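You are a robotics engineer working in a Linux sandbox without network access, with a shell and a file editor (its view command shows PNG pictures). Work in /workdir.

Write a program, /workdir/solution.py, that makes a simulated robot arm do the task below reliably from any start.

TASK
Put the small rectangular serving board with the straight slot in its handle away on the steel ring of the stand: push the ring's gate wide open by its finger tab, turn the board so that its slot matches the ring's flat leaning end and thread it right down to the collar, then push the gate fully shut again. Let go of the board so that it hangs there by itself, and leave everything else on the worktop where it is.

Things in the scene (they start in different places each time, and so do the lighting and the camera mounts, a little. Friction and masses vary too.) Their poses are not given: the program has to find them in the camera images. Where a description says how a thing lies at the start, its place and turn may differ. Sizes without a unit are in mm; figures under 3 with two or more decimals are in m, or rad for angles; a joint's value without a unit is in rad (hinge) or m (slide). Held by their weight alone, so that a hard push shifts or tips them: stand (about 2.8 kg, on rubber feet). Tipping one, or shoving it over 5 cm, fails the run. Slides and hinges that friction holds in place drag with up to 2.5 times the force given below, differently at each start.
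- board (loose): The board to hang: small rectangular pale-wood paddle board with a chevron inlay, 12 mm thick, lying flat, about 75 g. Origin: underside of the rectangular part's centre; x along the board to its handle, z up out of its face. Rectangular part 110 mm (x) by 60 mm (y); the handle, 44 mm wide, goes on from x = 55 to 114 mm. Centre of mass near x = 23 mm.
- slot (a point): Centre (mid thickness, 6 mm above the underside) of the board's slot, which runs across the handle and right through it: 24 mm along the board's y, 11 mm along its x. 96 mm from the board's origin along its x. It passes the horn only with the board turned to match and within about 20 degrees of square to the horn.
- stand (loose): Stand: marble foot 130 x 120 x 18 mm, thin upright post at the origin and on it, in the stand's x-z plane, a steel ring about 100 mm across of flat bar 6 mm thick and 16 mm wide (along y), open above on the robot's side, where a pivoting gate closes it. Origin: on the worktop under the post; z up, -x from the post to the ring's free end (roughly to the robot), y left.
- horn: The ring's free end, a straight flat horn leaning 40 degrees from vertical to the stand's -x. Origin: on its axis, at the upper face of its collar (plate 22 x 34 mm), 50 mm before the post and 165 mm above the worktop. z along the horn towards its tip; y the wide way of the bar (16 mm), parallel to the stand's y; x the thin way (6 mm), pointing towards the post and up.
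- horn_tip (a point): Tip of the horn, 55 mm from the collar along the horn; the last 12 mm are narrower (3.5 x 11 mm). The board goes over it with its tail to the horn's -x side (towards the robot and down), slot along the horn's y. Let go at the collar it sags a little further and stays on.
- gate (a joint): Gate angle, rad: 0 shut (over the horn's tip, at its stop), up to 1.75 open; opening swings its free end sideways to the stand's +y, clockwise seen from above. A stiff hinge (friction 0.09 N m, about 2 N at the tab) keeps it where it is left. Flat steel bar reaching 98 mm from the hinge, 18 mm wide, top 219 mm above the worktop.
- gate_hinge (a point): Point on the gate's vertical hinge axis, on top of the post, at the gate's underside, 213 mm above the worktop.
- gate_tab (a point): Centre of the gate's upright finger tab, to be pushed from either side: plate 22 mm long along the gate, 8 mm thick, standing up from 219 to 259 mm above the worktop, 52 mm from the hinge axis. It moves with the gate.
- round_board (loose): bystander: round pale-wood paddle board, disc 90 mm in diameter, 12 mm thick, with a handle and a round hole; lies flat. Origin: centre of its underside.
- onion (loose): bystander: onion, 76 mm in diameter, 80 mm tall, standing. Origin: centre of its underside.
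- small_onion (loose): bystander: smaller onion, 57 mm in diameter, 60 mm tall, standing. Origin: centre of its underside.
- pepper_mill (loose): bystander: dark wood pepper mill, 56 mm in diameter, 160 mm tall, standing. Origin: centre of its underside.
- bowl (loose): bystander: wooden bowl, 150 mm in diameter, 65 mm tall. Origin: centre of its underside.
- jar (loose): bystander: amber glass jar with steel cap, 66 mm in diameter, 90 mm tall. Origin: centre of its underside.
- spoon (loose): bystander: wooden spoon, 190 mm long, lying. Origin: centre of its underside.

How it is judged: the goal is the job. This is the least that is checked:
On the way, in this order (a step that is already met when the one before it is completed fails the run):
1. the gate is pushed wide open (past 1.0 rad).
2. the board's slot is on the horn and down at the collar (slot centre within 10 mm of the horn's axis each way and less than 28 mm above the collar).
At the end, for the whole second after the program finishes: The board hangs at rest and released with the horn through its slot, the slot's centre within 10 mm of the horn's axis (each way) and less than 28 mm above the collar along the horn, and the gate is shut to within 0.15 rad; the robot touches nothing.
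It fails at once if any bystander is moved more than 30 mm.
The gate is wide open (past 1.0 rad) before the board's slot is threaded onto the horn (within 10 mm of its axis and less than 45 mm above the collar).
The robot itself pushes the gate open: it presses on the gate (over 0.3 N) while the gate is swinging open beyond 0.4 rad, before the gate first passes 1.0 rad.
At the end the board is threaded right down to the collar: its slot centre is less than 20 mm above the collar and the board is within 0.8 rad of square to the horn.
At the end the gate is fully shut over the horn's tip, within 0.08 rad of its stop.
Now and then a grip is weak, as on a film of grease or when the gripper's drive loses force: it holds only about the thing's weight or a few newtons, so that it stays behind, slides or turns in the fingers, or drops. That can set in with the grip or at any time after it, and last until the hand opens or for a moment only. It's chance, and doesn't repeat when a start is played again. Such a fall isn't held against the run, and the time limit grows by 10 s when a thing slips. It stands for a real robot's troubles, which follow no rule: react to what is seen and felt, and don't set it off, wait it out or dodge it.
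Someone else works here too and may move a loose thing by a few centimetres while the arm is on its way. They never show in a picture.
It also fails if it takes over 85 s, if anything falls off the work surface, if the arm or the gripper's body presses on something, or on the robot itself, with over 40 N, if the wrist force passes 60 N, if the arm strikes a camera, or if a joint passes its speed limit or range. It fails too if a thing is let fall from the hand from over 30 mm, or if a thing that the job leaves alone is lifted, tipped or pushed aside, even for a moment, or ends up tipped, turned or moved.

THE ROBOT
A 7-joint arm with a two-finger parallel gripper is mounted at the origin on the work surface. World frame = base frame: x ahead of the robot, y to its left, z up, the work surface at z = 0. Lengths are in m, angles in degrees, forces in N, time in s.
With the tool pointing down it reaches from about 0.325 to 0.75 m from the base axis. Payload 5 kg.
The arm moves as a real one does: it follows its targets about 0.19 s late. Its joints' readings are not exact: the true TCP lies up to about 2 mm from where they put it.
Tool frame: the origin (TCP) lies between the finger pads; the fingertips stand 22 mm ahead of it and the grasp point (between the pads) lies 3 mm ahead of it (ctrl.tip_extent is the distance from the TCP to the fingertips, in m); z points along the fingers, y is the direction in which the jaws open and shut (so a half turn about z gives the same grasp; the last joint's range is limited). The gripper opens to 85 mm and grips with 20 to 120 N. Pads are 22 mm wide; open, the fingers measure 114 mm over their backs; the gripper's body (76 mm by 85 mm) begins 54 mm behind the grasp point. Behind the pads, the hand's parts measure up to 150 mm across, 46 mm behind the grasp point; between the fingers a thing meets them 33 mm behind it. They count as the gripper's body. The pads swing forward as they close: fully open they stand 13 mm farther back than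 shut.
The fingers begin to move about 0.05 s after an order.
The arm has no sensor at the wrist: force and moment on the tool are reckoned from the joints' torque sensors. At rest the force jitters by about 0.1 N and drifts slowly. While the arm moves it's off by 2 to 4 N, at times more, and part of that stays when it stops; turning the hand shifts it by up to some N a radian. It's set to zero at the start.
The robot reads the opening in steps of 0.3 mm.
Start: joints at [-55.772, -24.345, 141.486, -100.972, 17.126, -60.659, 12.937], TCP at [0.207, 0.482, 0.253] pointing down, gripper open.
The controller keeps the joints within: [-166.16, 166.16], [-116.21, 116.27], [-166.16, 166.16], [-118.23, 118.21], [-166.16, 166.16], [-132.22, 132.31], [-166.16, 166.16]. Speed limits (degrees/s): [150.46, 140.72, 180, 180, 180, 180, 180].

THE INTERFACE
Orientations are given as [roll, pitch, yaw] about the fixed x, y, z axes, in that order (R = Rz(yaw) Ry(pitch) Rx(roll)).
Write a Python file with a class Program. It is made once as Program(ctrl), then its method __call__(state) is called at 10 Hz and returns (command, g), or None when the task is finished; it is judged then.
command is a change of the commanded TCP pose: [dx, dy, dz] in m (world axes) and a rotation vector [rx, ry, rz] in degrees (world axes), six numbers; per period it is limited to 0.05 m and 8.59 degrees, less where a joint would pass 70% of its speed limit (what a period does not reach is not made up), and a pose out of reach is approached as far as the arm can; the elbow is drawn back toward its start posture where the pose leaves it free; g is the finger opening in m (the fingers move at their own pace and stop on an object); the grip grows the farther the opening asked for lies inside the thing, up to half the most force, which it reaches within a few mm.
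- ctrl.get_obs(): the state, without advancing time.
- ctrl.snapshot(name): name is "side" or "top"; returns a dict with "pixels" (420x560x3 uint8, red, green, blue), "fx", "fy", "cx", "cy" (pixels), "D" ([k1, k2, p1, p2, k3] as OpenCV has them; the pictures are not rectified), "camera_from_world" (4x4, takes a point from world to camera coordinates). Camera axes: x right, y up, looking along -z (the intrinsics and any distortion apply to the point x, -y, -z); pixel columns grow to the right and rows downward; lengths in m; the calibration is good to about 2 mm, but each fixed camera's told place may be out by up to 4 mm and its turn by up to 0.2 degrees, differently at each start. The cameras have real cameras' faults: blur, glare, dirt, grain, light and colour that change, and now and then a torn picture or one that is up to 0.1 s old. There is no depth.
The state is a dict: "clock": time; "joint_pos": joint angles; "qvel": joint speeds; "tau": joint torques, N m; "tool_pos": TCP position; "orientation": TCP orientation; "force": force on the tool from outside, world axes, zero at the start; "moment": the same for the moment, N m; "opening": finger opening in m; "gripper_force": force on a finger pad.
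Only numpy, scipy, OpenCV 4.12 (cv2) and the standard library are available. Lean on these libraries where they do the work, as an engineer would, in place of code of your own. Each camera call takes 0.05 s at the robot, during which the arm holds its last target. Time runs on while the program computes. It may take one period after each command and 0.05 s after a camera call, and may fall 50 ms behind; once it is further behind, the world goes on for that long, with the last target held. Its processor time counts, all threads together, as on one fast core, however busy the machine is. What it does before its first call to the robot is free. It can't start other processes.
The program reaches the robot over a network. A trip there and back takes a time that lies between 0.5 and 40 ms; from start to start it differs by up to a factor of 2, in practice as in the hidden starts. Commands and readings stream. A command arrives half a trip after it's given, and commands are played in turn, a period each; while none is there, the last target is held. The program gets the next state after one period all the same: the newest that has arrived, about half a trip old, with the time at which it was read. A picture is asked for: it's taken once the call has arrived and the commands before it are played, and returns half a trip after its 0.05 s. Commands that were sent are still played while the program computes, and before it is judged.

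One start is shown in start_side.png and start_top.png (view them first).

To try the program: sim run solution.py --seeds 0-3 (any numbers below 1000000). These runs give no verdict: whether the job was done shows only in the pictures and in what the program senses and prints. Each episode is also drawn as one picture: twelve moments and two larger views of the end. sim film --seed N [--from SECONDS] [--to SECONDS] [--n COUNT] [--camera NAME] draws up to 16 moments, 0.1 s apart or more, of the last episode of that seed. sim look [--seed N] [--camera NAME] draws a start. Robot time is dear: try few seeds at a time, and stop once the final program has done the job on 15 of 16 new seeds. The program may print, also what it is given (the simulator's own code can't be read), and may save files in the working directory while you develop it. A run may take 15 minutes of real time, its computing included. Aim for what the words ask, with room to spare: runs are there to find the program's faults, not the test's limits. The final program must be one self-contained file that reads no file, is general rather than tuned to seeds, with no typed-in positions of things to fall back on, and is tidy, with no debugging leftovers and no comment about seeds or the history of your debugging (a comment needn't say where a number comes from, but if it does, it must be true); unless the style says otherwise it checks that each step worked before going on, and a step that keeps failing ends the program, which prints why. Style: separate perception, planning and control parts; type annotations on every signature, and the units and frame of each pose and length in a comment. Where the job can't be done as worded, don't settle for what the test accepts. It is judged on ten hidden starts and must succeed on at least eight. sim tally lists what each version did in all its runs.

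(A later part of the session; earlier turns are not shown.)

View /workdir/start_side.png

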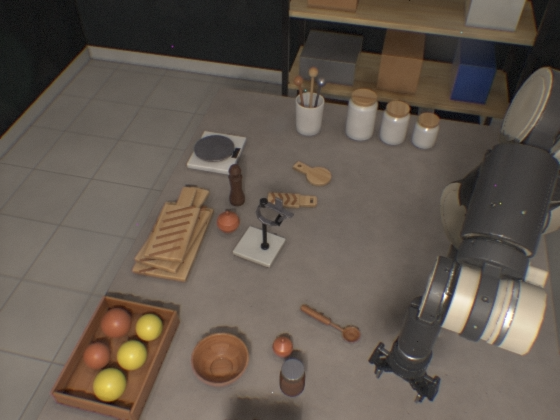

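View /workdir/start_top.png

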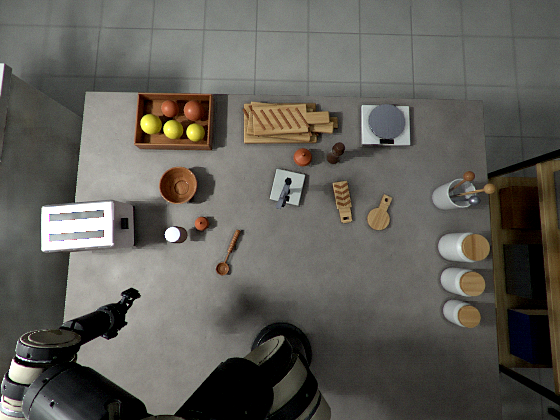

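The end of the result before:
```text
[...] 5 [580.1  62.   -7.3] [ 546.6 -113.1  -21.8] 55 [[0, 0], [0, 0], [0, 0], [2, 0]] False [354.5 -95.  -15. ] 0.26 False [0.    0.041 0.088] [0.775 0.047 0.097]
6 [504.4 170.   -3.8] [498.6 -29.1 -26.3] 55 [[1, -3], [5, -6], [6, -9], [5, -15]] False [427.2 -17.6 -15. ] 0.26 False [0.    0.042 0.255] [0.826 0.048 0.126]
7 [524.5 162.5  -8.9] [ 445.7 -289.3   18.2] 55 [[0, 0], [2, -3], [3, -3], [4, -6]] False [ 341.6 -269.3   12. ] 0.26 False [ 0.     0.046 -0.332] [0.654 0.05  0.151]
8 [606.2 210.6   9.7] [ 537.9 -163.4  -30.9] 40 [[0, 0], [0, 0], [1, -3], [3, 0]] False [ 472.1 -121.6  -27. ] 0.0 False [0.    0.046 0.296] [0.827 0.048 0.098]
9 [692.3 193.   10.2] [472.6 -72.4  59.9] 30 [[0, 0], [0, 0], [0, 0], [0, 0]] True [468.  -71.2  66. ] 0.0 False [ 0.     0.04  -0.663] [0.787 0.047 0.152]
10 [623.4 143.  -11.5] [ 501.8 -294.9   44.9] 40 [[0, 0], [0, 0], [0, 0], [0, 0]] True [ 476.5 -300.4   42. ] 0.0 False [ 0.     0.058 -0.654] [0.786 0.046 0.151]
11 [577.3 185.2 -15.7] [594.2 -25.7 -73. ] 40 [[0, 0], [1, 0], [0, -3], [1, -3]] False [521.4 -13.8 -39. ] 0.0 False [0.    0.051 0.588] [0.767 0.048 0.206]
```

```bash
cd /workdir && PYTHONPATH=dev python3 - <<'E'
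from ed import *
between('def choose_grip','def swung(','''def choose_grip(stand: Array) -> Grip:
    """The least leaning grip in which the board goes onto the horn nearly square."""
    boards = np.array([on_horn(stand, ENTRY_HEIGHT, 0.05, roll) for roll in (-0.1, 0, 0.1)])
    return next((grip for grip in HANGING_GRIPS if settled_joints(boards @ grip.tool())[:, 3].max() > EASY_LOW[3]),
                HANGING_GRIPS[-1])


''')
save()
E
dev/go 2,6
```

```text
seed 2: ran (50.13 s, 2.33 s of it while the program computed)
  peaks (forces smoothed over 0.04 s; joint_speed as a share of its limit): {'wrist_N': 18.78, 'joint_speed': 0.41}; upsets: ['board was moved 19 mm at 10.9 s']
      4.2       find_stand [508.2   7.3 -14. ]
      5.4   8.4 swing_gate 1.8569064151961356 [-111  -41  120  -96   38  -66  103]
     11.3       find_board [ 511.6 -283.2 -129.8] 0.82
      9.2  11.3 hover_over_board  [-161  -45  144  -98   34  -49   97]
     11.3       staging [ 365.3 -282.1   -0. ] Grip(along=0.023, lean=np.float64(0.0), flipped=False)
     11.3  14.3 grasp True [-165  -59  146  -94   45  -42   89]
     19.3       find_board [ 368.6 -280.4    1.8] 0.81
     18.4  19.3 hover_over_board  [-160  -40  142 -111   37  -45  -40]
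     19.3  22.7 grasp True [-165  -85  145  -69   26  -91  -25]
     25.6       find_stand [508.4   6.9 -14.3]
     25.6       find_raised_board [ 0.4  1.3 -1.3] -1.4
     25.6       measure_grip [-0.6 -1.6 -2.5]
    plan 55 [[6.0, -9.0], [11.0, -9.0], [13.0, -9.0], [14.0, -15.0]]
     31.8       centre 0 True [4.4 0. ]
     34.0       centre 1 True [4.4 1.9]
     25.6  36.6 THREAD True [3.6 1.9] peak 8.0 [-113  -53  130 -114   53  -66    5]
     39.5       find_stand [508.2   7.3 -14.6]
     39.5       find_raised_board [ 8.4  3.2 -2.1] -22.7
     39.5       find_hung_board 3.7
     37.1  39.5 check_board True [-105  -28  113  -98   27  -77   16]
     42.0       find_stand [508.3   6.7 -14.4]
     43.1  46.1 swing_gate 1.9753332214895636 [-123  -18  150 -107   14  -66   36]
     39.5  48.8 shut_gate  [-116  -12  144 -101   11  -77   39]
    Done: the board hangs at the collar and the gate is shut.
    log 9414
seed 6: ran (47.46 s, 2.28 s of it while the program computed)
  peaks (forces smoothed over 0.04 s; joint_speed as a share of its limit): {'wrist_N': 23.91, 'joint_speed': 0.56}
      3.4       find_stand [504.4 169.5  -3.9]
      4.6   7.6 swing_gate 1.5431487676687539 [-99 -43 124 -90  37 -68 112]
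     10.4       find_board [499.4 -29.8 -26.9] 0.81
      8.4  10.4 hover_over_board  [-136  -35  156 -108   21  -42   33]
     10.4       staging [427.2 -17.6 -15. ] Grip(along=0.023, lean=np.float64(0.2617993877991494), flipped=False)
     10.4  13.4 grasp True [-152  -55  163  -87   30  -55   23]
     17.0       find_board [425.8 -17.8 -14.5] 0.82
     16.1  17.0 hover_over_board  [-132  -35  153 -112   27  -47   19]
     17.0  20.2 grasp True [-156  -77  163  -64   38  -96   11]
     22.8       find_stand [504.5 169.1  -3.8]
     22.8       find_raised_board [ 2.   1.7 -1.3] -0.5
     22.8       measure_grip [ 1.5 -0.1 -2.6]
    plan 55 [[2.0, 0.0], [3.0, -12.0], [6.0, -9.0], [7.0, -12.0]]
     28.7       centre 0 True [2.5 0. ]
     31.2       centre 1 True [2.5 3.6]
     22.8  33.8 THREAD True [2.4 3.6] peak 8.2 [-111  -34  161 -115   34  -48   30]
     36.8       find_stand [504.2 171.   -3.1]
     36.8       find_raised_board [ 8.9  5.2 -3.3] -22.7
     36.8       find_hung_board 4.3
     34.3  36.8 check_board True [ -97  -12  142 -101    8  -71   47]
     39.1       find_stand [504.2 171.2  -3.4]
     40.4  43.4 swing_gate 1.8809119566867594 [-108  -17  156 -106   10  -63   47]
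     36.8  46.1 shut_gate  [-100  -12  148 -101    8  -73   49]
    Done: the board hangs at the collar and the gate is shut.
    log 61557
2 run
```

```bash
cd /workdir && python3 dev/tr.py 61557 19.2 20.4 25.5 35.2; tail -5 dev/last.txt; ls -t *.png | head
```

```text
19.2 grasp [392.4  -8.7  22.3] [-0.3 -0.3 -0.8] [-0.2 -2.5 -1.3] j62.0 o74.7 g0.0
19.3 grasp [392.6  -8.6  22.4] [-0.5 -0.4 -0.9] [-0.3 -2.3 -0.9] j60.0 o64.6 g0.0
19.4 grasp [392.6  -8.6  22.4] [-0.5 -0.4 -0.9] [ 0.  -2.7 -0.7] j59.3 o60.2 g0.1
19.5 grasp [392.6  -8.6  22.3] [-0.5 -0.4  0.2] [ 2.6 -3.1  7.8] j59.3 o59.5 g10.2
19.6 grasp [392.6  -8.6  22.3] [-0.5 -0.4  1.2] [ 3.4 -3.2 13. ] j59.3 o59.5 g10.8
19.7 grasp [392.6  -8.6  22.3] [-0.5 -0.4  1.2] [ 4.1 -3.4 11.6] j59.3 o59.5 g10.8
19.8 grasp [392.7  -8.6  22.4] [-0.6 -0.5  1.1] [-1.  -3.2  1. ] j59.3 o59.5 g10.5
19.9 grasp [392.8  -8.5  22.8] [-0.6 -0.5  0.7] [-0.5 -2.8 -1.6] j50.0 o59.5 g10.6
20.0 grasp [392.6  -8.5  23.2] [-0.5 -0.5  0.3] [-1.1 -1.8 -1.7] j50.0 o57.3 g65.5
20.1 grasp [392.4  -8.6  23.4] [-0.3 -0.5  0. ] [-0.6 -1.6 -2.2] j50.0 o57.0 g63.5
20.2  [392.3  -8.6  23.5] [-0.1 -0.4  7.4] [-0.7 -1.8 -1.7] j50.0 o57.0 g63.5
20.3  [392.2  -8.8  23.7] [-0.1 -0.3 22.3] [-1.  -2.3 -2.6] j50.0 o57.0 g63.5
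25.5 thread [ 2.8  0.3 63.2] [-0.4 -0.3 -3.6] [ 0.2 -3.3 -0.1] j50.0 o56.7 g63.9
25.6 thread [ 2.8  0.3 62.7] [-0.5 -0.2 -5.4] [ 0.5 -2.6 -1.2] j50.0 o56.7 g63.9
25.7 thread [ 2.7  0.2 61.8] [-0.5 -0.2 -6.5] [-0.2 -3.3 -0.4] j50.0 o56.7 g63.9
25.8 thread [ 2.6  0.1 60.4] [-0.4 -0.1 -7.1] [-0.3 -3.6 -1.3] j50.0 o56.7 g63.9
25.9 thread [ 2.5  0.  58.7] [-0.3  0.  -7.3] [-0.7 -4.2 -1. ] j50.0 o56.7 g63.9
26.0 thread [ 2.5  0.1 57. ] [-0.3  0.1 -7.3] [-0.9 -4.3 -1.3] j50.0 o56.7 g63.9
26.1 thread [ 2.5  0.2 55.2] [-0.3 -0.  -7.3] [-0.8 -3.5 -0.8] j50.0 o56.7 g63.9
26.2 thread [ 2.6  0.3 53.6] [-0.4 -0.1 -7.4] [-1.1 -3.5 -1.3] j50.0 o56.7 g63.9
26.3 thread [ 2.6  0.3 51.8] [-0.4 -0.2 -6.9] [-1.  -4.3 -0.7] j50.0 o56.7 g63.9
26.4 thread [ 2.7  0.3 50.1] [-0.4 -0.2 -5.9] [-0.6 -4.4 -1.1] j50.0 o56.7 g63.9
26.5 thread [ 2.6  0.2 48.4] [-0.3 -0.2 -4.3] [-1.2 -3.7 -1.2] j50.0 o56.7 g63.9
26.6 thread [ 2.6  0.2 47. ] [-0.2 -0.1 -2.6] [-0.3 -2.3 -0.6] j50.0 o56.7 g63.9
26.7 thread [ 2.5  0.2 46.1] [-0.1 -0.1 -1.3] [ 0.6 -3.2 -1.1] j50.0 o56.7 g63.9
26.8 thread [ 2.6  0.2 45.6] [-0.1 -0.1 -0.6] [ 0.4 -3.6 -1.1] j50.0 o56.7 g63.9
26.9 thread [ 2.7  0.2 45.4] [ 0.5 -0.2 -0.4] [-0.4 -3.1 -0.2] j50.0 o56.7 g63.9
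27.0 thread [ 2.7  0.2 45.4] [ 1.2 -0.3 -0.3] [-0.3 -3.6 -0.7] j50.0 o56.7 g63.9
27.1 thread [ 2.9  0.1 45.3] [ 1.7 -0.2 -0.2] [-0.4 -4.  -0.3] j50.0 o56.7 g63.9
27.2 thread [ 3.2  0.1 45.3] [ 2.1 -0.1 -0.1] [-0.2 -4.3 -0.9] j50.0 o56.7 g63.9
27.3 thread [ 3.8  0.5 45.4] [ 2.2 -0.4 -0.3] [ 0.6 -3.9 -0.8] j50.0 o56.7 g63.9
27.4 thread [ 4.6  0.6 45.4] [ 2.1 -0.5 -0.3] [ 0.2 -3.9 -0.7] j50.0 o56.7 g63.9
27.5 thread [ 5.3  0.4 45.4] [-3.4 -0.4 -0.3] [-3.7 -2.7 -1.9] j50.0 o56.7 g64.3
27.6 thread [ 5.7  0.2 45.5] [-3.8 -0.2 -0.5] [-6.9 -1.9 -0.5] j50.0 o56.7 g64.8
27.7 thread [ 5.6 -0.1 45.3] [-3.7  0.  -0.2] [-7.6 -1.6 -0.4] j50.0 o56.7 g64.9
27.8 thread [ 4.5 -0.5 44.9] [-3.2  0.4  0.3] [-1.2 -2.6 -0.6] j50.0 o56.7 g65.2
27.9 thread [ 3.2 -0.3 45.1] [-2.7  0.2  0.1] [-0.  -3.8 -0.9] j50.0 o56.7 g65.2
28.0 thread [ 2.5 -0.  45.2] [-2.6 -0.1 -0. ] [-0.2 -4.1 -2. ] j50.0 o56.7 g65.1
28.1 thread [ 1.7  0.1 45.2] [-2.5 -0.1 -0.1] [ 0.2 -4.3 -1.1] j50.0 o56.7 g65.1
28.2 thread [ 0.8  0.1 45.2] [-2.4 -0.2 -0.1] [ 0.6 -3.9 -1.5] j50.0 o56.7 g65.1
28.3 thread [ 0.1  0.2 45.3] [-2.4 -0.2 -0.2] [ 1.4 -2.8 -1.6] j50.0 o56.7 g65.2
28.4 thread [-0.4  0.3 45.1] [ 2.9 -0.3  0.1] [ 6.2 -3.5 -3.4] j50.0 o56.7 g65.4
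28.5 thread [-0.8  0.3 45.1] [ 3.3 -0.3  0.2] [ 7.2 -3.6 -4.4] j50.0 o56.7 g65.4
28.6 thread [-0.7  0.5 45.2] [ 3.2 -0.6 -0.1] [ 7.1 -5.5 -3.4] j50.0 o56.7 g65.5
28.7 thread [ 0.2  0.9 45.5] [ 2.2  0.1 -0.6] [-1.9 -4.3 -2.9] j50.0 o56.7 g65.2
28.8 thread [ 1.3  0.6 45.4] [ 1.2  1.4 -0.4] [-0.4 -4.6 -2.4] j50.0 o56.7 g65.1
28.9 thread [ 2.   0.7 45.4] [ 0.5  2.3 -0.3] [-0.9 -5.  -1.5] j50.0 o56.7 g65.1
29.0 thread [ 2.4  1.5 45.4] [ 0.1  2.5 -0.3] [-1.1 -4.8 -1.7] j50.0 o56.7 g65.1
29.1 thread [ 2.7  2.1 45.3] [-0.2  2.8 -0.2] [-1.2 -5.2 -2.1] j50.0 o56.7 g65.1
29.2 thread [ 2.9  2.7 45.1] [-0.4  3.1 -0. ] [-1.2 -5.2 -1.7] j50.0 o56.7 g65.1
29.3 thread [ 3.   3.6 45. ] [-0.5  3.3  0.1] [-1.6 -4.5 -1.2] j50.0 o56.7 g65.1
29.4 thread [ 3.   4.7 45. ] [-0.5  3.3  0.1] [-1.1 -4.1 -1.5] j50.0 o56.7 g65.1
29.5 thread [ 2.9  5.9 45.1] [-0.4  3.1  0. ] [-0.7 -4.8 -1.9] j50.0 o56.7 g65.1
29.6 thread [ 2.9  7.  45.2] [-0.4  3.  -0. ] [ 0.3 -3.4 -3.8] j50.0 o56.7 g65.1
29.7 thread [ 2.9  8.  45.2] [-0.4  2.9 -0.1] [ 0.5 -6.  -2.6] j50.0 o56.7 g65.1
29.8 thread [ 2.8  8.9 45.3] [-0.3 -5.4 -0.1] [ 0.7 -7.6 -0.6] j50.0 o56.7 g65.3
29.9 thread [ 2.7  9.6 45.3] [-0.2 -6.1 -0.2] [ 0.8 -8.6  0.3] j50.0 o56.7 g65.4
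30.0 thread [ 2.3  9.  45.3] [ 0.2 -5.2 -0.3] [ 0.4 -4.4 -1.1] j50.0 o56.7 g65.2
30.1 thread [ 1.9  6.5 45.4] [ 0.6 -3.8 -0.5] [-0.7 -2.9 -1.9] j50.0 o56.7 g65.1
30.2 thread [ 2.4  5.1 45.6] [ 0.1 -3.6 -0.6] [-0.9 -3.3 -2. ] j50.0 o56.7 g65.1
30.3 thread [ 2.7  4.3 45.6] [-0.2 -3.8 -0.5] [-1.  -4.6 -2.4] j50.0 o56.7 g65.1
30.4 thread [ 2.5  3.1 45.4] [-0.1 -3.6 -0.4] [-0.4 -3.5 -0.9] j50.0 o56.7 g65.1
30.5 thread [ 2.4  2.  45.3] [ 0.1 -3.4 -0.2] [ 0.3 -2.7 -1.2] j50.0 o56.7 g65.1
30.6 thread [ 2.4  0.9 45.2] [ 0.1 -3.3 -0.2] [-1.2 -2.3 -1.9] j50.0 o56.7 g65.1
30.7 thread [ 2.5 -0.1 45.3] [ 0.  -3.3 -0.2] [-0.9 -2.4 -1.6] j50.0 o56.7 g65.1
30.8 thread [ 2.6 -0.9 45.3] [-0.1 -3.5 -0.3] [-0.1 -0.8 -2.2] j50.0 o56.7 g65.1
30.9 thread [ 2.6 -1.7 45.3] [-0.1  5.3 -0.2] [-0.8  2.  -1.7] j50.0 o56.7 g65.1
31.0 thread [ 2.7 -2.5 45.3] [-0.2  6.1 -0.2] [-1.1  4.  -1.9] j50.0 o56.7 g65.3
31.1 thread [ 3.1 -1.8 45.2] [-0.6  5.1  0. ] [-1.5 -0.2 -1.4] j50.0 o56.7 g65.2
31.2 thread [ 3.6  0.6 45.1] [-1.1  2.7  0.2] [-0.5 -3.2 -1.5] j50.0 o56.7 g65.1
31.3 thread [ 3.1  2.1 44.9] [-0.7  1.4 -1.8] [-0.8 -4.1 -1.4] j50.0 o56.7 g65.1
31.4 thread [ 2.8  2.8 44.9] [-0.4  0.8 -3.6] [-1.  -4.2 -1.6] j50.0 o56.7 g65.1
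31.5 thread [ 2.7  3.1 44.9] [-0.3  0.3 -5.1] [-1.2 -4.2 -1.1] j50.0 o56.7 g65.1
31.6 thread [ 2.8  3.7 43.9] [-0.4 -0.4 -5.3] [-1.4 -4.4 -1.4] j50.0 o56.7 g65.1
31.7 thread [ 2.4  4.6 42.5] [ 0.  -1.1 -5.2] [-1.7 -4.5 -1.3] j50.0 o56.7 g65.1
31.8 thread [ 2.4  4.9 40.9] [ 0.  -1.4 -5. ] [-1.7 -4.3 -1. ] j50.0 o56.7 g65.1
31.9 thread [ 2.7  4.5 39.2] [-0.3 -1.1 -4.3] [-1.9 -3.2 -0.5] j50.0 o56.7 g65.1
32.0 thread [ 2.8  3.9 37.8] [-0.5 -0.8 -5.3] [-0.4 -2.8 -1.2] j50.0 o56.7 g65.1
32.1 thread [ 2.9  3.7 36.5] [-0.5 -0.7 -6.6] [-0.2 -3.3  1.1] j50.0 o56.7 g65.1
32.2 thread [ 2.8  4.1 34.9] [-0.4 -1.1 -7.6] [-0.9 -3.6 -0.6] j50.0 o56.7 g65.1
32.3 thread [ 2.5  4.3 32.7] [-0.2 -1.2 -7.9] [-1.5 -3.2  0.5] j50.0 o56.7 g65.1
32.4 thread [ 2.5  4.  30.2] [-0.2 -0.9 -8. ] [ 0.1 -3.2 -0.4] j50.0 o56.7 g65.1
32.5 thread [ 2.5  3.7 27.7] [-0.2 -0.7 -7.9] [-0.2 -2.9  0.2] j50.0 o56.7 g65.1
32.6 thread [ 2.6  3.6 25.2] [-0.3 -0.7 -7.9] [-1.  -3.8  0.1] j50.0 o56.7 g65.1
32.7 thread [ 2.6  3.7 22.7] [-0.3 -0.7 -8. ] [ 0.1 -3.9 -1. ] j50.0 o56.7 g65.1
32.8 thread [ 2.6  3.8 20.3] [-0.2 -0.8 -8. ] [ 0.1 -2.1 -2. ] j50.0 o56.7 g65.1
32.9 thread [ 2.5  3.8 17.8] [-0.2 -0.8 -8.1] [-1.1 -2.8 -0.9] j50.0 o56.7 g65.1
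33.0 thread [ 2.5  3.7 15.3] [-0.2 -0.7 -8.1] [-0.7 -3.3 -1.2] j50.0 o56.7 g65.1
33.1 thread [ 2.3  3.5 12.8] [-0.  -0.5 -8.2] [-0.4 -2.4 -1.7] j50.0 o56.7 g65.1
33.2 thread [ 2.2  3.2 10.3] [ 0.1 -0.2 -8.2] [-1.5 -2.6 -0.6] j50.0 o56.7 g65.1
33.3 thread [2.3 3.4 7.8] [ 0.  -0.3 -8.2] [ 0.5 -3.3  0.2] j50.0 o56.7 g65.1
33.4 thread [2.4 3.6 5.3] [-0.1 -0.4 -8. ] [ 0.4 -3.1  0. ] j50.0 o56.7 g65.1
33.5 thread [2.4 3.6 2.8] [-0.1 -0.3 -5.4] [ 0.3 -2.8 -0.5] j50.0 o56.7 g65.4
33.6 thread [2.6 3.4 0.4] [-0.3 -0.1 -2.9] [-0.6 -3.8 -0.7] j50.0 o56.7 g65.7
33.7 thread [ 2.6  3.1 -1.5] [-0.2  0.3 -0.9] [-0.6 -2.4  0.9] j50.0 o56.7 g65.9
33.8  [340.4 183.1 103.6] [ 0.2  0.4 -0.1] [-0.8 -3.3  0.9] j59.3 o56.7 g66.0
33.9  [340.4 183.4 103.6] [ 0.2  0.1 -0. ] [ 0.  -3.5  1.1] j59.7 o58.9 g16.4
34.0  [340.5 183.6 103.7] [ 0.1 -0.2 -0.1] [-0.1 -3.1  1.1] j60.0 o59.5 g6.5
34.1  [340.5 183.8 103.8] [ 0.1 -0.3 -0.3] [ 0.8 -3.4  0.7] j61.0 o59.9 g0.8
34.2  [340.6 183.9 103.8] [ 0.  -0.4 -0.3] [ 1.4 -3.2  1. ] j66.0 o60.8 g0.0
34.3 check_board [340.6 183.9 103.8] [ 0.  -0.4 -0.3] [ 1.6 -3.2  1.1] j78.0 o64.6 g0.0
34.4 check_board [340.6 183.9 103.8] [ 0.  -0.4 -0.3] [ 1.7 -3.1  1.1] j78.0 o69.6 g0.0
34.5 check_board [340.6 183.9 103.8] [ 0.9 -0.5  2.6] [ 1.7 -3.1  1. ] j78.0 o77.8 g0.0
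34.6 check_board [340.6 183.9 103.8] [ 2.6 -0.5  8.3] [ 1.3 -3.   0.5] j78.0 o78.1 g0.0
34.7 check_board [340.7 184.2 104.4] [ 5.1 -1.  16.4] [ 0.4 -2.2  0.1] j78.0 o78.1 g0.0
34.8 check_board [341.6 183.2 107.3] [ 7.8 -0.2 24.9] [-1.1 -3.4 -2.8] j78.0 o78.1 g0.0
34.9 check_board [343.7 182.8 113.3] [ 9.1  0.1 30.4] [ 1.  -2.9 -1.6] j78.0 o78.1 g0.0
35.0 check_board [346.4 183.1 122.3] [ 9.9 -0.5 32.9] [ 0.2 -4.1 -0.5] j78.0 o78.1 g0.0
35.1 check_board [349.8 183.8 133.3] [10.1 -1.4 33.3] [ 0.4 -3.1 -0.3] j78.0 o78.1 g0.0
35.2 check_board [353.3 184.2 144.9] [11.1 -2.1 33.8] [ 0.8 -3.3 -1.2] j78.0 o78.1 g0.0
    Done: the board hangs at the collar and the gate is shut.
    log 61557
seed 2 drawn, picture: /workdir/pics/film_28_2.png
seed 6 drawn, picture: /workdir/pics/film_28_6.png
2 run
start_side.png
start_top.png
```

View /workdir/pics/film_28_6.png

```bash
cd /workdir && python3 dev/tr.py 61557 12.3 13.5 41.5 47.5; python3 dev/tr.py 9414 21.6 22.8
```

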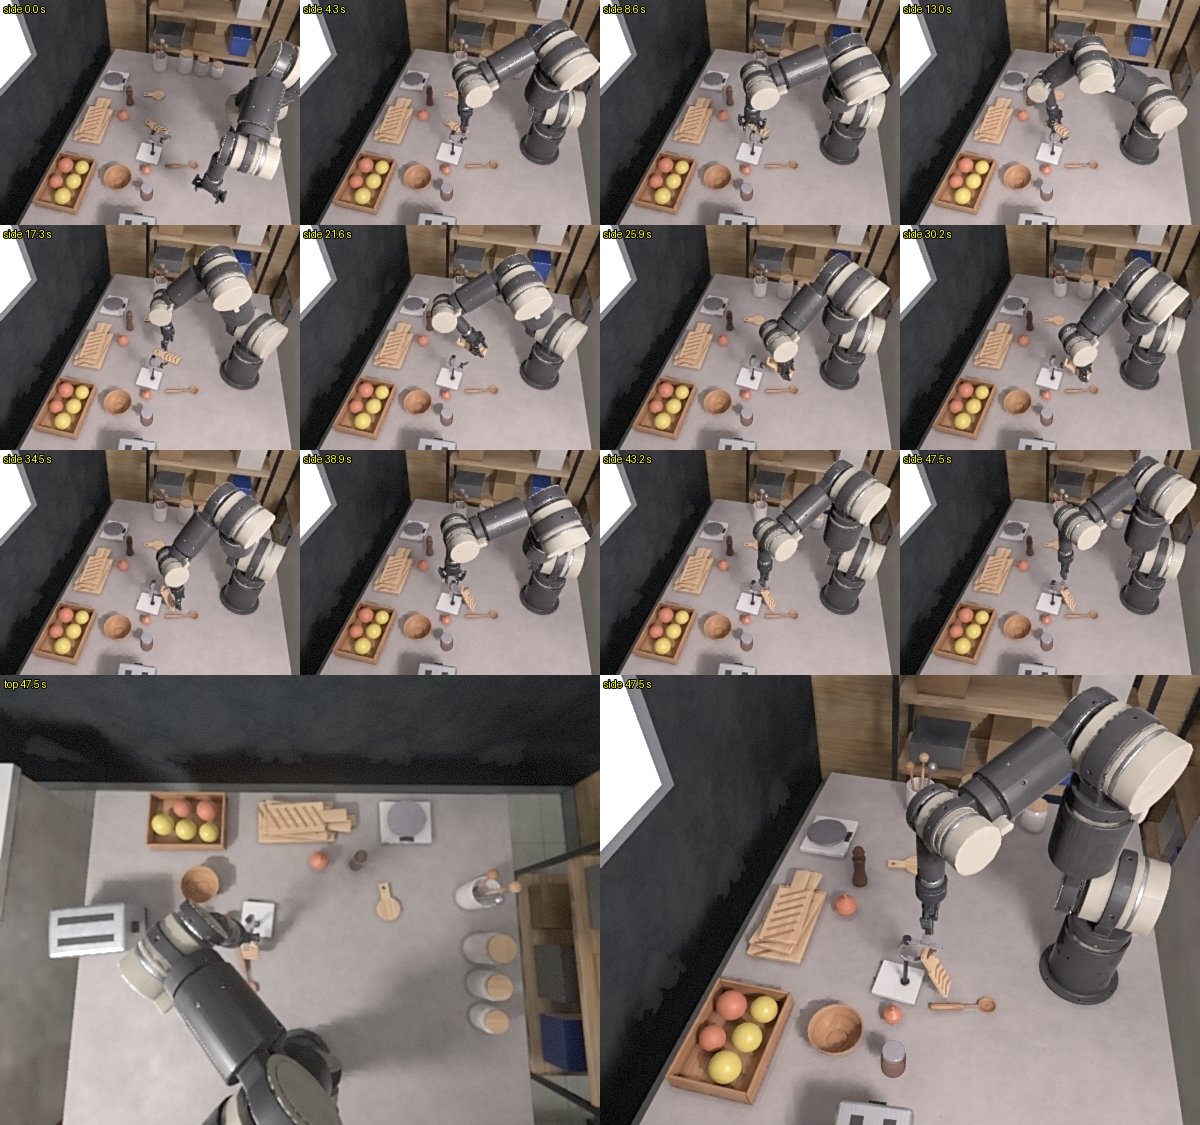

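```text
12.4 grasp [524.3 -41.8  23.1] [-0.4 -0.4 -1. ] [-0.6 -5.3  1.3] j62.0 o74.7 g0.0
12.5 grasp [524.5 -41.6  23.3] [-0.6 -0.6 -1.1] [-0.1 -4.9  1. ] j60.0 o64.6 g0.0
12.6 grasp [524.5 -41.6  23.2] [-0.6 -0.6 -1.1] [ 0.5 -4.9  1.2] j59.3 o60.2 g0.0
12.7 grasp [524.4 -41.6  23.1] [-0.5 -0.6  0.1] [-0.8 -5.  21.5] j59.3 o59.5 g12.6
12.8 grasp [524.5 -41.7  23.1] [-0.6 -0.6  1.1] [-2.7 -4.2 24.1] j59.3 o59.5 g12.9
12.9 grasp [524.4 -41.6  23.1] [-0.5 -0.6  1.1] [-0.5 -4.3 21. ] j59.3 o59.5 g12.8
13.0 grasp [524.5 -41.6  23.3] [-0.6 -0.6  0.9] [ 0.5 -4.5 -1.3] j59.3 o59.5 g12.8
13.1 grasp [524.4 -41.5  23.6] [-0.5 -0.7  0.5] [ 0.2 -5.1 -2.3] j50.0 o59.5 g13.0
13.2 grasp [524.3 -41.6  24. ] [-0.4 -0.6  0.2] [ 0.8 -4.5 -2.4] j50.0 o57.6 g64.9
13.3 grasp [524.4 -41.8  24.3] [-0.5 -0.4 -0.1] [ 1.  -5.3 -1.7] j50.0 o57.6 g64.0
13.4  [524.3 -41.9  24.3] [-0.4 -0.3  2.8] [ 1.  -5.  -2.2] j50.0 o57.6 g64.0
13.5  [524.1 -42.1  24.3] [-0.2 -0.1  8.8] [ 1.  -4.7 -2.6] j50.0 o58.6 g37.8
41.5 swing_gate [485.4 228.9 247.8] [-10.   -4.3   0.7] [ 2.5 -3.8  2.8] j40.0 o40.0 g1.7
41.6 swing_gate [483.2 227.7 247.8] [-12.1  -5.6   0.7] [ 2.6 -1.6  0.7] j40.0 o40.0 g2.0
41.7 swing_gate [479.8 226.1 248.1] [-12.7  -6.9   0.4] [ 2.7 -1.6 -2.1] j40.0 o40.0 g1.9
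41.8 swing_gate [475.5 224.1 248.5] [-12.2  -8.    0. ] [ 3.  -3.5 -3.5] j40.0 o40.0 g1.7
41.9 swing_gate [471.4 221.8 248.8] [-11.5  -9.1  -0.3] [ 3.4 -3.6 -3.6] j40.0 o40.0 g1.6
42.0 swing_gate [467.4 219.1 249. ] [-10.8 -10.2  -0.5] [ 3.2 -4.4 -2.7] j40.0 o40.0 g1.6
42.1 swing_gate [463.5 216.2 249.1] [ -9.8 -11.3  -0.6] [ 2.9 -5.  -0.9] j40.0 o40.0 g1.4
42.2 swing_gate [459.9 213.3 249.1] [ -8.7 -12.6  -0.6] [ 4.3 -5.4 -0.5] j40.0 o40.0 g1.4
42.3 swing_gate [456.4 210.2 249.4] [ -7.5 -13.9  -0.9] [ 4.1 -4.6 -1.1] j40.0 o40.0 g1.4
42.4 swing_gate [453.8 207.3 249.8] [ -6.8 -15.5  -1.3] [ 3.8 -3.9 -1.5] j40.0 o40.0 g1.4
42.5 swing_gate [451.3 203.1 249.8] [ -5.8 -16.1  -1.3] [ 2.2 -1.2  1.4] j40.0 o40.0 g1.8
42.6 swing_gate [448.9 198.  249.1] [ -4.4 -15.8  -0.6] [ 2.2 -1.1  3.4] j40.0 o40.0 g1.9
42.7 swing_gate [447.  193.  248.7] [ -3.2 -15.6  -0.2] [1.3 1.3 3.2] j40.0 o40.0 g1.9
42.8 swing_gate [445.5 188.3 248.6] [ -2.  -15.8  -0.1] [1.9 0.6 3. ] j40.0 o40.0 g1.9
42.9 swing_gate [444.4 183.5 248.6] [ -0.9 -13.5  -0.1] [0.8 1.1 2.6] j40.0 o40.0 g1.9
43.0 swing_gate [443.7 178.6 248.6] [ -0.1 -11.1  -0.1] [0.1 1.4 2.9] j40.0 o40.0 g1.9
43.1 swing_gate [443.4 174.2 248.6] [ 0.4 -9.1 -0.1] [-0.8  1.5  1.1] j40.0 o40.0 g1.9
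43.2 swing_gate [443.3 170.8 248.6] [ 0.5 -5.7 -0.1] [-0.8  1.8  0.7] j40.0 o40.0 g1.9
43.3 swing_gate [443.3 168.3 248.6] [ 0.5 -3.2 -0.1] [0.6 0.2 0.7] j40.0 o40.0 g1.8
43.4 shut_gate [443.4 166.4 248.6] [ 0.4 -1.4 -0.1] [-1.5  0.7  1.1] j40.0 o40.0 g1.8
43.5 shut_gate [443.6 165.7 248.8] [ 0.2 -0.6 -0.3] [-0.6  1.  -2.2] j40.0 o40.0 g1.8
43.6 shut_gate [443.9 165.2 248.9] [-0.1 -0.1 -0.4] [-2.3  2.4 -2.4] j40.0 o40.0 g1.9
43.7 shut_gate [443.9 165.2 248.9] [-0.1 -0.1 -0.4] [-1.9  1.9 -1. ] j40.0 o40.0 g1.6
43.8 shut_gate [443.9 165.4 248.8] [-0.1 -0.3 -0.3] [-0.9  0.9  0.1] j40.0 o40.0 g1.1
43.9 shut_gate [444.  165.5 248.8] [-0.2 -0.4 -0.3] [-0.5  0.3 -0.6] j40.0 o40.0 g0.8
44.0 shut_gate [444.1 165.5 248.9] [-0.3 -0.4 -0.4] [ 0.3 -1.2 -1.2] j38.5 o40.0 g0.6
44.1 shut_gate [444.1 165.6 249.1] [-0.3 -0.5 -0.6] [-0.   1.2 -0.4] j37.0 o38.7 g1.7
44.2 shut_gate [444.  165.6 249. ] [-0.2 -0.5 -0.5] [-0.2  1.2  1.8] j35.5 o37.2 g1.7
44.3 shut_gate [443.8 165.5 249. ] [-0.  -0.4 -0.5] [-0.2  1.2  1.9] j34.0 o35.6 g1.7
44.4 shut_gate [443.8 165.4 248.9] [ 0.  -0.3 -0.4] [-0.   1.2  1.6] j32.5 o34.3 g1.6
44.5 shut_gate [443.8 165.3 248.8] [ 0.  -0.3 -0.3] [-0.   1.2  1.9] j31.0 o32.8 g1.6
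44.6 shut_gate [443.8 165.3 248.8] [ 0.  -0.2 -0.3] [0.1 1.2 2.1] j29.5 o31.2 g1.6
44.7 shut_gate [443.8 165.3 248.8] [ 0.  -0.2 -0.3] [-0.   1.   2.3] j28.0 o29.6 g1.6
44.8 shut_gate [443.8 165.3 248.8] [ 0.  -0.2 -0.3] [-0.4  1.1  2.4] j26.5 o28.4 g1.6
44.9 shut_gate [443.8 165.3 248.8] [ 0.  -0.2 -0.3] [-0.   0.8  2.2] j25.0 o26.8 g1.6
45.0 leave_tab [443.8 165.4 248.8] [-0.1  2.1 -0.3] [-0.5  3.1  4. ] j40.0 o25.2 g2.7
45.1 leave_tab [443.8 165.4 248.8] [-0.3  4.6  4.2] [ 1.4 -2.   0.2] j40.0 o28.7 g0.0
45.2 leave_tab [443.9 165.4 248.7] [-0.4  7.  13.3] [ 1.9 -1.2  0.5] j40.0 o39.7 g0.0
45.3 leave_tab [443.5 166.9 249.4] [-0.2  7.9 26.1] [ 2.1 -3.4 -0.1] j40.0 o40.0 g0.0
45.4 leave_tab [442.9 169.2 254. ] [ 0.3  5.6 37.8] [ 1.6 -4.3 -1.3] j40.0 o40.0 g0.0
45.5 leave_tab [443.1 172.2 263.5] [ 0.2  2.7 40. ] [ 1.2 -3.3 -1.1] j40.0 o40.0 g0.0
45.6 leave_tab [443.  174.7 277. ] [ 0.2  0.1 33.7] [ 0.7 -2.3 -1.3] j40.0 o40.0 g0.0
45.7 leave_tab [443.1 176.2 291.4] [ 0.1 -1.4 22.1] [ 1.1 -3.3 -2. ] j40.0 o40.0 g0.0
45.8 shut_gate [443.2 176.7 303. ] [ 0.  -1.8 10.5] [ 1.5 -3.1  0.5] j40.0 o40.0 g0.0
45.9 shut_gate [443.3 176.4 309.9] [-0.  -1.6  3.6] [ 1.3 -2.5 -1. ] j40.0 o40.0 g0.0
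46.0 shut_gate [443.2 175.7 312.4] [ 0.  -0.9  1.1] [ 0.9 -2.2  0.5] j40.0 o40.0 g0.0
46.1  [443.2 175.  312.8] [ 0.  -0.2  0.7] [-0.4 -2.2  0.1] j40.0 o40.0 g0.0
21.6 grasp [ 333.7 -281.4   22.1] [ 0.2 -0.2 -0.6] [-0.5 -1.9  0.7] j68.0 o78.1 g0.0
21.7 grasp [ 334.3 -281.2   22.3] [-0.4 -0.4 -0.8] [-1.2 -1.6  0.8] j62.0 o74.7 g0.0
21.8 grasp [ 334.5 -281.1   22.3] [-0.6 -0.4 -0.8] [-1.  -1.7  0.4] j60.0 o64.6 g0.0
21.9 grasp [ 334.5 -281.1   22.2] [-0.6 -0.4 -0.7] [-0.7 -2.1  0.5] j59.3 o60.2 g0.1
22.0 grasp [ 334.4 -281.2   22.2] [-0.5 -0.4  0.3] [ 3.4 -2.  12.1] j59.3 o59.5 g9.7
22.1 grasp [ 334.3 -281.2   22.1] [-0.4 -0.3  1.4] [ 4.9 -1.3 16.3] j59.3 o59.5 g10.3
22.2 grasp [ 334.3 -281.2   22.1] [-0.4 -0.3  1.3] [ 4.8 -2.  14.7] j59.3 o59.5 g10.2
22.3 grasp [ 334.4 -281.2   22.2] [-0.5 -0.4  1.3] [-0.8 -4.3  7.7] j59.3 o59.5 g10.0
22.4 grasp [ 334.4 -281.1   22.5] [-0.5 -0.5  1. ] [-0.5 -3.  -0.7] j50.0 o59.5 g10.0
22.5 grasp [ 334.3 -281.1   22.8] [-0.4 -0.5  0.7] [-2.1 -3.1  3.1] j50.0 o57.0 g64.8
22.6 grasp [ 334.1 -281.2   23. ] [-0.3 -0.3  0.4] [-1.  -3.1 -1.8] j50.0 o56.7 g63.4
22.7  [ 334.  -281.2   23.3] [-0.1 -0.3  7.7] [-0.7 -2.7 -0.9] j50.0 o56.7 g63.4
```

```bash
cd /workdir && PYTHONPATH=dev python3 - <<'E'
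from ed import *
rep('''        """Returns whether the board got to the collar; if not, it is above the tip again."""''',
'''        """Returns whether the board is on the horn; if not, it is above the tip again."""''')
rep('''        yield from arm.move((self.hand(APPROACH_HEIGHT), arm.SLOW), settle=False)
        return False
''','''        return not (yield from self.draw_off())
''')
rep('''        return True


class Job:''','''        return True

    def draw_off(self) -> Steps:
        """Back up the horn; returns False if the board has sunk in the fingers and is caught on it."""
        for height in np.arange(self.slot()[2] - SLOT[2, 3], APPROACH_HEIGHT + 0.02, 0.002):
            yield from self.arm.step(self.hand(height))
            if self.force()[2] < -self.CAUGHT:
                yield from self.arm.move((self.hand(height - 0.012), self.arm.SLOW), settle=False)
                return False
        return True


class Job:''')
rep('''    JAM = 7.0  # N; the stand begins to move at about 10
''','''    JAM = 7.0  # N; the stand begins to move at about 10
    CAUGHT = 5.0  # pull along the horn that a free board does not give, N
''')
rep('''        lift = [(self.raised(0.22), arm.CARRY)]
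        for _ in range(3):
            show = HangPlan(self.stand, grip).showing()
            above = [(pose(z=0.03) @ show, arm.CARRY)] if lift else []
            yield from arm.move(*lift, *above, (show, arm.NEAR * 0.7))
            lift = []
''','''        for attempt in range(3):
            show = HangPlan(self.stand, grip).showing()
            above = pose(z=0.03) @ show
            way = [] if attempt else [(self.raised(above[2, 3]), arm.CARRY), (above, arm.CARRY)]
            yield from arm.move(*way, (show, arm.NEAR * 0.7))
''')
save()
E
cat > dev/inj.py <<'E'
# loosen the jaws to imitate a slipping grip
_c2=Program.__call__;_I=dict(t0=None,done=False,n=0)
def _c3(self,st):
    on=_I['t0'] is not None and not _I['done']
    if on and HIDE: st=dict(st,gripper_force=60.)
    r=_c2(self,st)
    if r is None:return r
    a=self.arm
    if _I['t0'] is None and WHEN(a):_I['t0']=st['clock'];print(_t(),'INJECT')
    if _I['t0'] is not None and not _I['done']:
        if st['clock']-_I['t0']>LAST or r[1]>.062:_I['done']=True;print(_t(),'END INJECT')
        else:r=(r[0],max(r[1],JAWS))
    return r
Program.__call__=_c3
_hb=Job.hang_board
def _hb2(self,g):
    _I['hang']=self.arm.state['clock'];return (yield from _hb(self,g))
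Job.hang_board=_hb2
E
(cat dev/inj.py; echo "HIDE=True;LAST=99;JAWS=.0598;WHEN=lambda a:'hang' in _I") > dev/iA.py
(cat dev/inj.py; echo "HIDE=True;LAST=.7;JAWS=.0599;WHEN=lambda a:_stack[-1:]==['thread'] and a.state['clock']-_L['log'][_L['thread'][-1][0]][1]['clock']>3.9") > dev/iB.py
(cat dev/inj.py; echo "HIDE=True;LAST=.5;JAWS=.0615;WHEN=lambda a:_stack[-1:]==['thread']") > dev/iC.py
dev/go 10 dev/iA.py;  dev/go 9 dev/iB.py
```

```text
seed 10: ran (57.98 s, 2.12 s of it while the program computed)
  peaks (forces smoothed over 0.04 s; joint_speed as a share of its limit): {'wrist_N': 14.35, 'joint_speed': 0.55}
      4.2       find_stand [623.1 143.1 -12. ]
      5.3   8.3 swing_gate 1.2921394547447562 [-122  -53  136  -61   35  -78  122]
     12.2       find_board [ 502.  -295.    45.8] 0.83
      9.1  12.2 hover_over_board  [-165  -44  154  -93   24  -49  -66]
     12.2  15.3 grasp True [-152  -75  149  -77    8  -66  -42]
     15.3 INJECT
     18.8       find_stand [622.9 143.3 -11.2]
     18.8       find_raised_board [-4.   1.3 -1.7] 27.7
     18.8       measure_grip None
    The board has moved in the fingers.
     18.8       staging [ 476.5 -300.4   42. ] Grip(along=-0.008, lean=0.21466763915342135, flipped=False)
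     25.4 END INJECT
     18.8  25.7 lay_board_down  [-163  -56  156  -97   18  -41  -56]
     26.6       find_board [ 471.8 -295.3   43.5] 0.86
     25.7  26.6 hover_over_board  [-165  -42  153  -97   25  -47  -65]
     26.6  29.7 grasp True [-152  -73  150  -82    9  -63  -41]
     33.2       find_stand [623.  143.2 -11.2]
     33.2       find_raised_board [-3.9  3.6 -3.6] -1.8
     33.2       measure_grip [-5.4  1.2 -4.4]
    plan 40 [[0.0, 0.0], [0.0, 0.0], [0.0, 0.0], [0.0, 0.0]]
     38.9       centre 0 True [2.1 0. ]
     41.6       centre 1 True [2.1 2. ]
     33.2  44.2 THREAD True [2.1 2. ] peak 7.3 [-106  -43  139 -105   38  -46   25]
     47.0       find_stand [622.9 143.7 -11.2]
     47.0       find_raised_board [ 9.   4.1 -1.7] -23.3
     47.0       find_hung_board 1.9
     44.7  47.0 check_board True [-117  -35  139  -75   23  -78   34]
     49.3       find_stand [622.8 144.4 -11. ]
     50.5  53.5 swing_gate 1.2657474540174007 [-124  -30  160  -88   11  -65   44]
     47.0  56.7 shut_gate  [-117  -29  147  -81   16  -74   40]
    Done: the board hangs at the collar and the gate is shut.
    log 45182
1 run
seed 9: ran (38.96 s, 2.18 s of it while the program computed)
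  peaks (forces smoothed over 0.04 s; joint_speed as a share of its limit): {'wrist_N': 15.05, 'joint_speed': 0.46}; upsets: ['board was moved 22 mm at 12.1 s']
      4.5       find_stand [692.4 192.6   9.8]
      5.8   8.8 swing_gate 0.8940176453324966 [-120  -53  137  -60   34  -69  104]
     12.6       find_board [453.9 -83.4  59.7] 0.75
      9.6  12.6 hover_over_board  [-141  -31  163 -113   15  -41  -47]
     12.6  15.7 grasp True [-127  -59  156 -104   11  -48  -34]
     18.4       find_stand [692.8 192.1   9.2]
     18.4       find_raised_board [-2.5  3.6 -3.5] -0.2
     18.4       measure_grip [-2.5  2.8 -4.1]
    plan 30 [[0.0, 0.0], [0.0, 0.0], [0.0, 0.0], [0.0, 0.0]]
     22.4 INJECT
     23.2 END INJECT
    The board slipped out of the fingers.
     27.8       find_stand [692.4 193.7   8.6]
     27.8       find_raised_board [ 7.7  4.4 -1.6] -22.4
     27.8       find_hung_board 4.8
     25.0  27.8 check_board True [-128  -47  146  -51   24  -87   17]
     30.2       find_stand [693.  191.3   9. ]
     31.4  34.4 swing_gate 1.2306230259127915 [-131  -42  161  -67   13  -73   22]
     27.8  37.6 shut_gate  [-127  -42  151  -60   19  -83   20]
    Done: the board hangs at the collar and the gate is shut.
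    log 36535
1 run
```

```bash
cd /workdir && python3 dev/tr.py 36535 22.2 25.6; sim tally | tail -3; dev/go 7 dev/iC.py; tail -3 dev/last.txt
```

```text
22.3 thread [ 2.6  0.2 45.4] [ 0.6 -0.2 -0.4] [-3.  -1.3  1.2] j50.0 o57.0 g63.8
22.4 thread [ 2.6  0.5 45.3] [ 1.4 -0.5 -0.2] [-3.1 -1.4  0.4] j50.0 o57.0 g63.8
22.5 thread [ 2.8  0.6 45.2] [ 1.8 -0.6 -0.1] [-2.5 -1.1  0.6] j50.0 o59.2 g60.0
22.6 thread [ 3.7  0.6 45. ] [ 1.6 -0.6  0.1] [-2.8 -2.3  0.7] j50.0 o59.9 g60.0
22.7 thread [ 4.3  0.4 45.1] [ 1.7 -0.4  0. ] [-2.4 -2.6  0.3] j50.0 o59.9 g60.0
22.8 thread [ 5.   0.3 45.1] [ 1.8 -0.3 -0. ] [-3.1 -1.9  0.9] j50.0 o59.9 g60.0
22.9 thread [ 5.3  0.2 45.2] [-3.7 -0.2 -0.2] [-6.1 -2.3  1.2] j50.0 o59.9 g60.0
23.0 thread [ 5.8  0.2 45.2] [-4.3 -0.2 -0.2] [-7.4 -1.7  1.1] j50.0 o59.9 g60.0
23.1 thread [ 5.6 -0.  45.1] [-4. -0. -0.] [-3.7 -1.2  0.5] j50.0 o59.9 g60.0
23.2 thread [ 3.6 -0.7 45.1] [-2.7  0.7 -0. ] [-3.  -2.1  0.3] j50.0 o59.9 g60.0
23.3 thread [ 2.5 -0.2 45.3] [-2.3  0.2 -0.2] [-2.3 -0.6  0.4] j50.0 o58.0 g47.4
23.4 thread [ 2.1  0.2 45.3] [-2.6 -0.2 -0.2] [-2.1 -0.4  0. ] j50.0 o57.0 g63.7
23.5 thread [ 1.3  0.1 45.2] [-2.5 -0.1 -0.1] [-2.3 -0.8 -0.4] j50.0 o57.0 g63.7
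23.6 thread [ 0.5  0.1 45.2] [-2.4 -0.  -0.1] [-2.  -2.1 -0.5] j50.0 o59.2 g13.7
23.7 thread [-0.2  0.1 45.2] [-2.4 -0.  -0.1] [-1.6 -2.2  0.2] j50.0 o59.5 g11.6
23.8 thread [-0.9  0.2 45.2] [-2.4 -0.2 -0.1] [-2.6 -1.9 -0.2] j50.0 o59.5 g11.6
23.9 thread [-1.6  0.2 45.2] [-2.4 -0.2 -0.2] [-2.4 -2.2  1. ] j50.0 o59.5 g11.5
24.0 thread [-2.2  0.2 45.2] [-2.6 -0.2 -0.1] [-1.8 -2.3  0.7] j50.0 o59.5 g11.1
24.1 thread [-2.9  0.2 45.2] [-2.5 -0.2 -0.1] [-1.  -2.5  0.1] j50.0 o59.5 g10.3
24.2 thread [-3.7  0.2 45.2] [-2.4 -0.2 -0.1] [-1.5 -2.1 -0.1] j50.0 o59.5 g9.4
24.3 thread [-4.4  0.2 45.2] [-2.4 -0.2 -0.1] [-0.4 -1.9  0.2] j50.0 o59.5 g8.6
24.4 thread [-5.1  0.2 45.2] [-2.4 -0.2 -0.1] [-0.5 -2.1 -0.1] j50.0 o59.2 g11.5
24.5 thread [-5.8  0.2 45.2] [-2.4 -0.2 -0.1] [-0.2 -1.6 -0.1] j50.0 o59.2 g11.5
24.6 thread [-6.5  0.2 45.2] [-2.4 -0.2 -0.1] [-0.3 -2.1 -0.4] j50.0 o58.9 g11.5
24.7 thread [-7.2  0.2 45.2] [-2.4 -0.2 -0.1] [ 0.5 -1.9  1.1] j50.0 o58.9 g11.5
24.8 thread [-7.9  0.2 45.2] [-2.4 -0.2 -0.1] [ 0.8 -1.7  0.5] j50.0 o58.6 g11.5
24.9 thread [-8.6  0.2 45.2] [ 6.9 -0.2 -0.1] [ 4.2 -1.6  1.4] j50.0 o56.1 g48.1
25.0 check_board [537.9 164.2 166. ] [5.2 0.5 4.5] [ 2.9 -1.5  4.6] j78.0 o52.6 g61.9
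25.1 check_board [537.9 165.2 166.7] [ 5.2 -0.5  3.8] [-3.3 -2.9 -2.2] j78.0 o54.5 g8.9
25.2 check_board [540.4 166.5 169.1] [ 2.2 -1.9  4.4] [-1.6 -1.4 -0.7] j78.0 o68.7 g0.0
25.3 check_board [542.3 165.4 170.2] [-0.7 -1.   9.2] [-2.  -1.7 -2.1] j78.0 o77.8 g0.0
25.4 check_board [542.5 164.  170.9] [-2.4  0.1 17.3] [-2. -1. -2.] j78.0 o78.1 g0.0
25.5 check_board [542.2 162.8 173.6] [-4.2  1.  26.5] [-1.1 -2.5 -2.9] j78.0 o78.1 g0.0
25.6 check_board [541.4 162.6 179.6] [-5.5  0.9 32.3] [-2.  -2.8 -2.3] j78.0 o78.1 g0.0
version 10, dev/dbg.py: 1 runs, on seeds 10; peak wrist force 14 N, highest fall 2 mm, largest shift of a thing to be left alone 0 mm
version 11, dev/dbg.py: 1 runs, on seeds 9; peak wrist force 15 N, highest fall 6 mm, largest shift of a thing to be left alone 0 mm
The program as it stands hasn't run.
seed 7: ran (35.39 s, 2.59 s of it while the program computed)
  peaks (forces smoothed over 0.04 s; joint_speed as a share of its limit): {'wrist_N': 23.99, 'joint_speed': 0.58}
      3.7       find_stand [524.6 162.4  -8.8]
      4.9   7.9 swing_gate 1.2331340345554054 [-104  -44  127  -85   36  -69  117]
     11.4       find_board [ 445.6 -289.1   19.5] 0.83
      8.7  11.4 hover_over_board  [-165  -39  154 -102   23  -44  -40]
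     11.4       staging [ 341.6 -269.3   12. ] Grip(along=0.023, lean=np.float64(0.2617993877991494), flipped=False)
     11.4  14.4 grasp True [-163  -59  155  -90   22  -51  -35]
     18.1       find_board [ 340.1 -268.3   11.8] 0.83
     17.2  18.1 hover_over_board  [-164  -35  151 -112   28  -47  -42]
     18.1  21.5 grasp True [-159  -78  153  -84   18  -78  -24]
     25.0       find_stand [524.6 162.8  -8.8]
     25.0       find_raised_board [ 0.9  0.8 -0.6] 0.6
     25.0       measure_grip [ 1.8 -0.  -2.5]
    plan 55 [[0.0, 0.0], [2.0, -3.0], [2.0, -6.0], [4.0, -6.0]]
     25.0 INJECT
     25.7 END INJECT
    The board slipped out of the fingers.
     28.3       find_stand [524.7 161.9  -9. ]
     28.3       find_raised_board None
     28.3       find_hung_board None
     28.3       find_board [435.4 180.6 161.7] 0.48
     30.6       find_stand [524.3 163.8  -8.5]
     30.6       find_board [437.2 191.7 162.2] 0.44
     30.6       find_board [434.4 182.7 162.2] 0.48
     28.3  30.6 survey_again  [-57 -18 142 -95  12 -71  20]
     25.9  30.6 check_board False [-57 -18 142 -95  12 -71  20]
     33.8       find_board [437.6 191.8 162.9] 0.49
     30.6  33.8 hover_over_board  [ -99  -39  143 -111   34  -48   42]
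    Stopped: there is no free place from which the board can be taken for hanging.
    log 26892
1 run
    log 26892
seed 7 drawn, picture: /workdir/pics/film_31_7.png
1 run
```

View /workdir/pics/film_31_7.png

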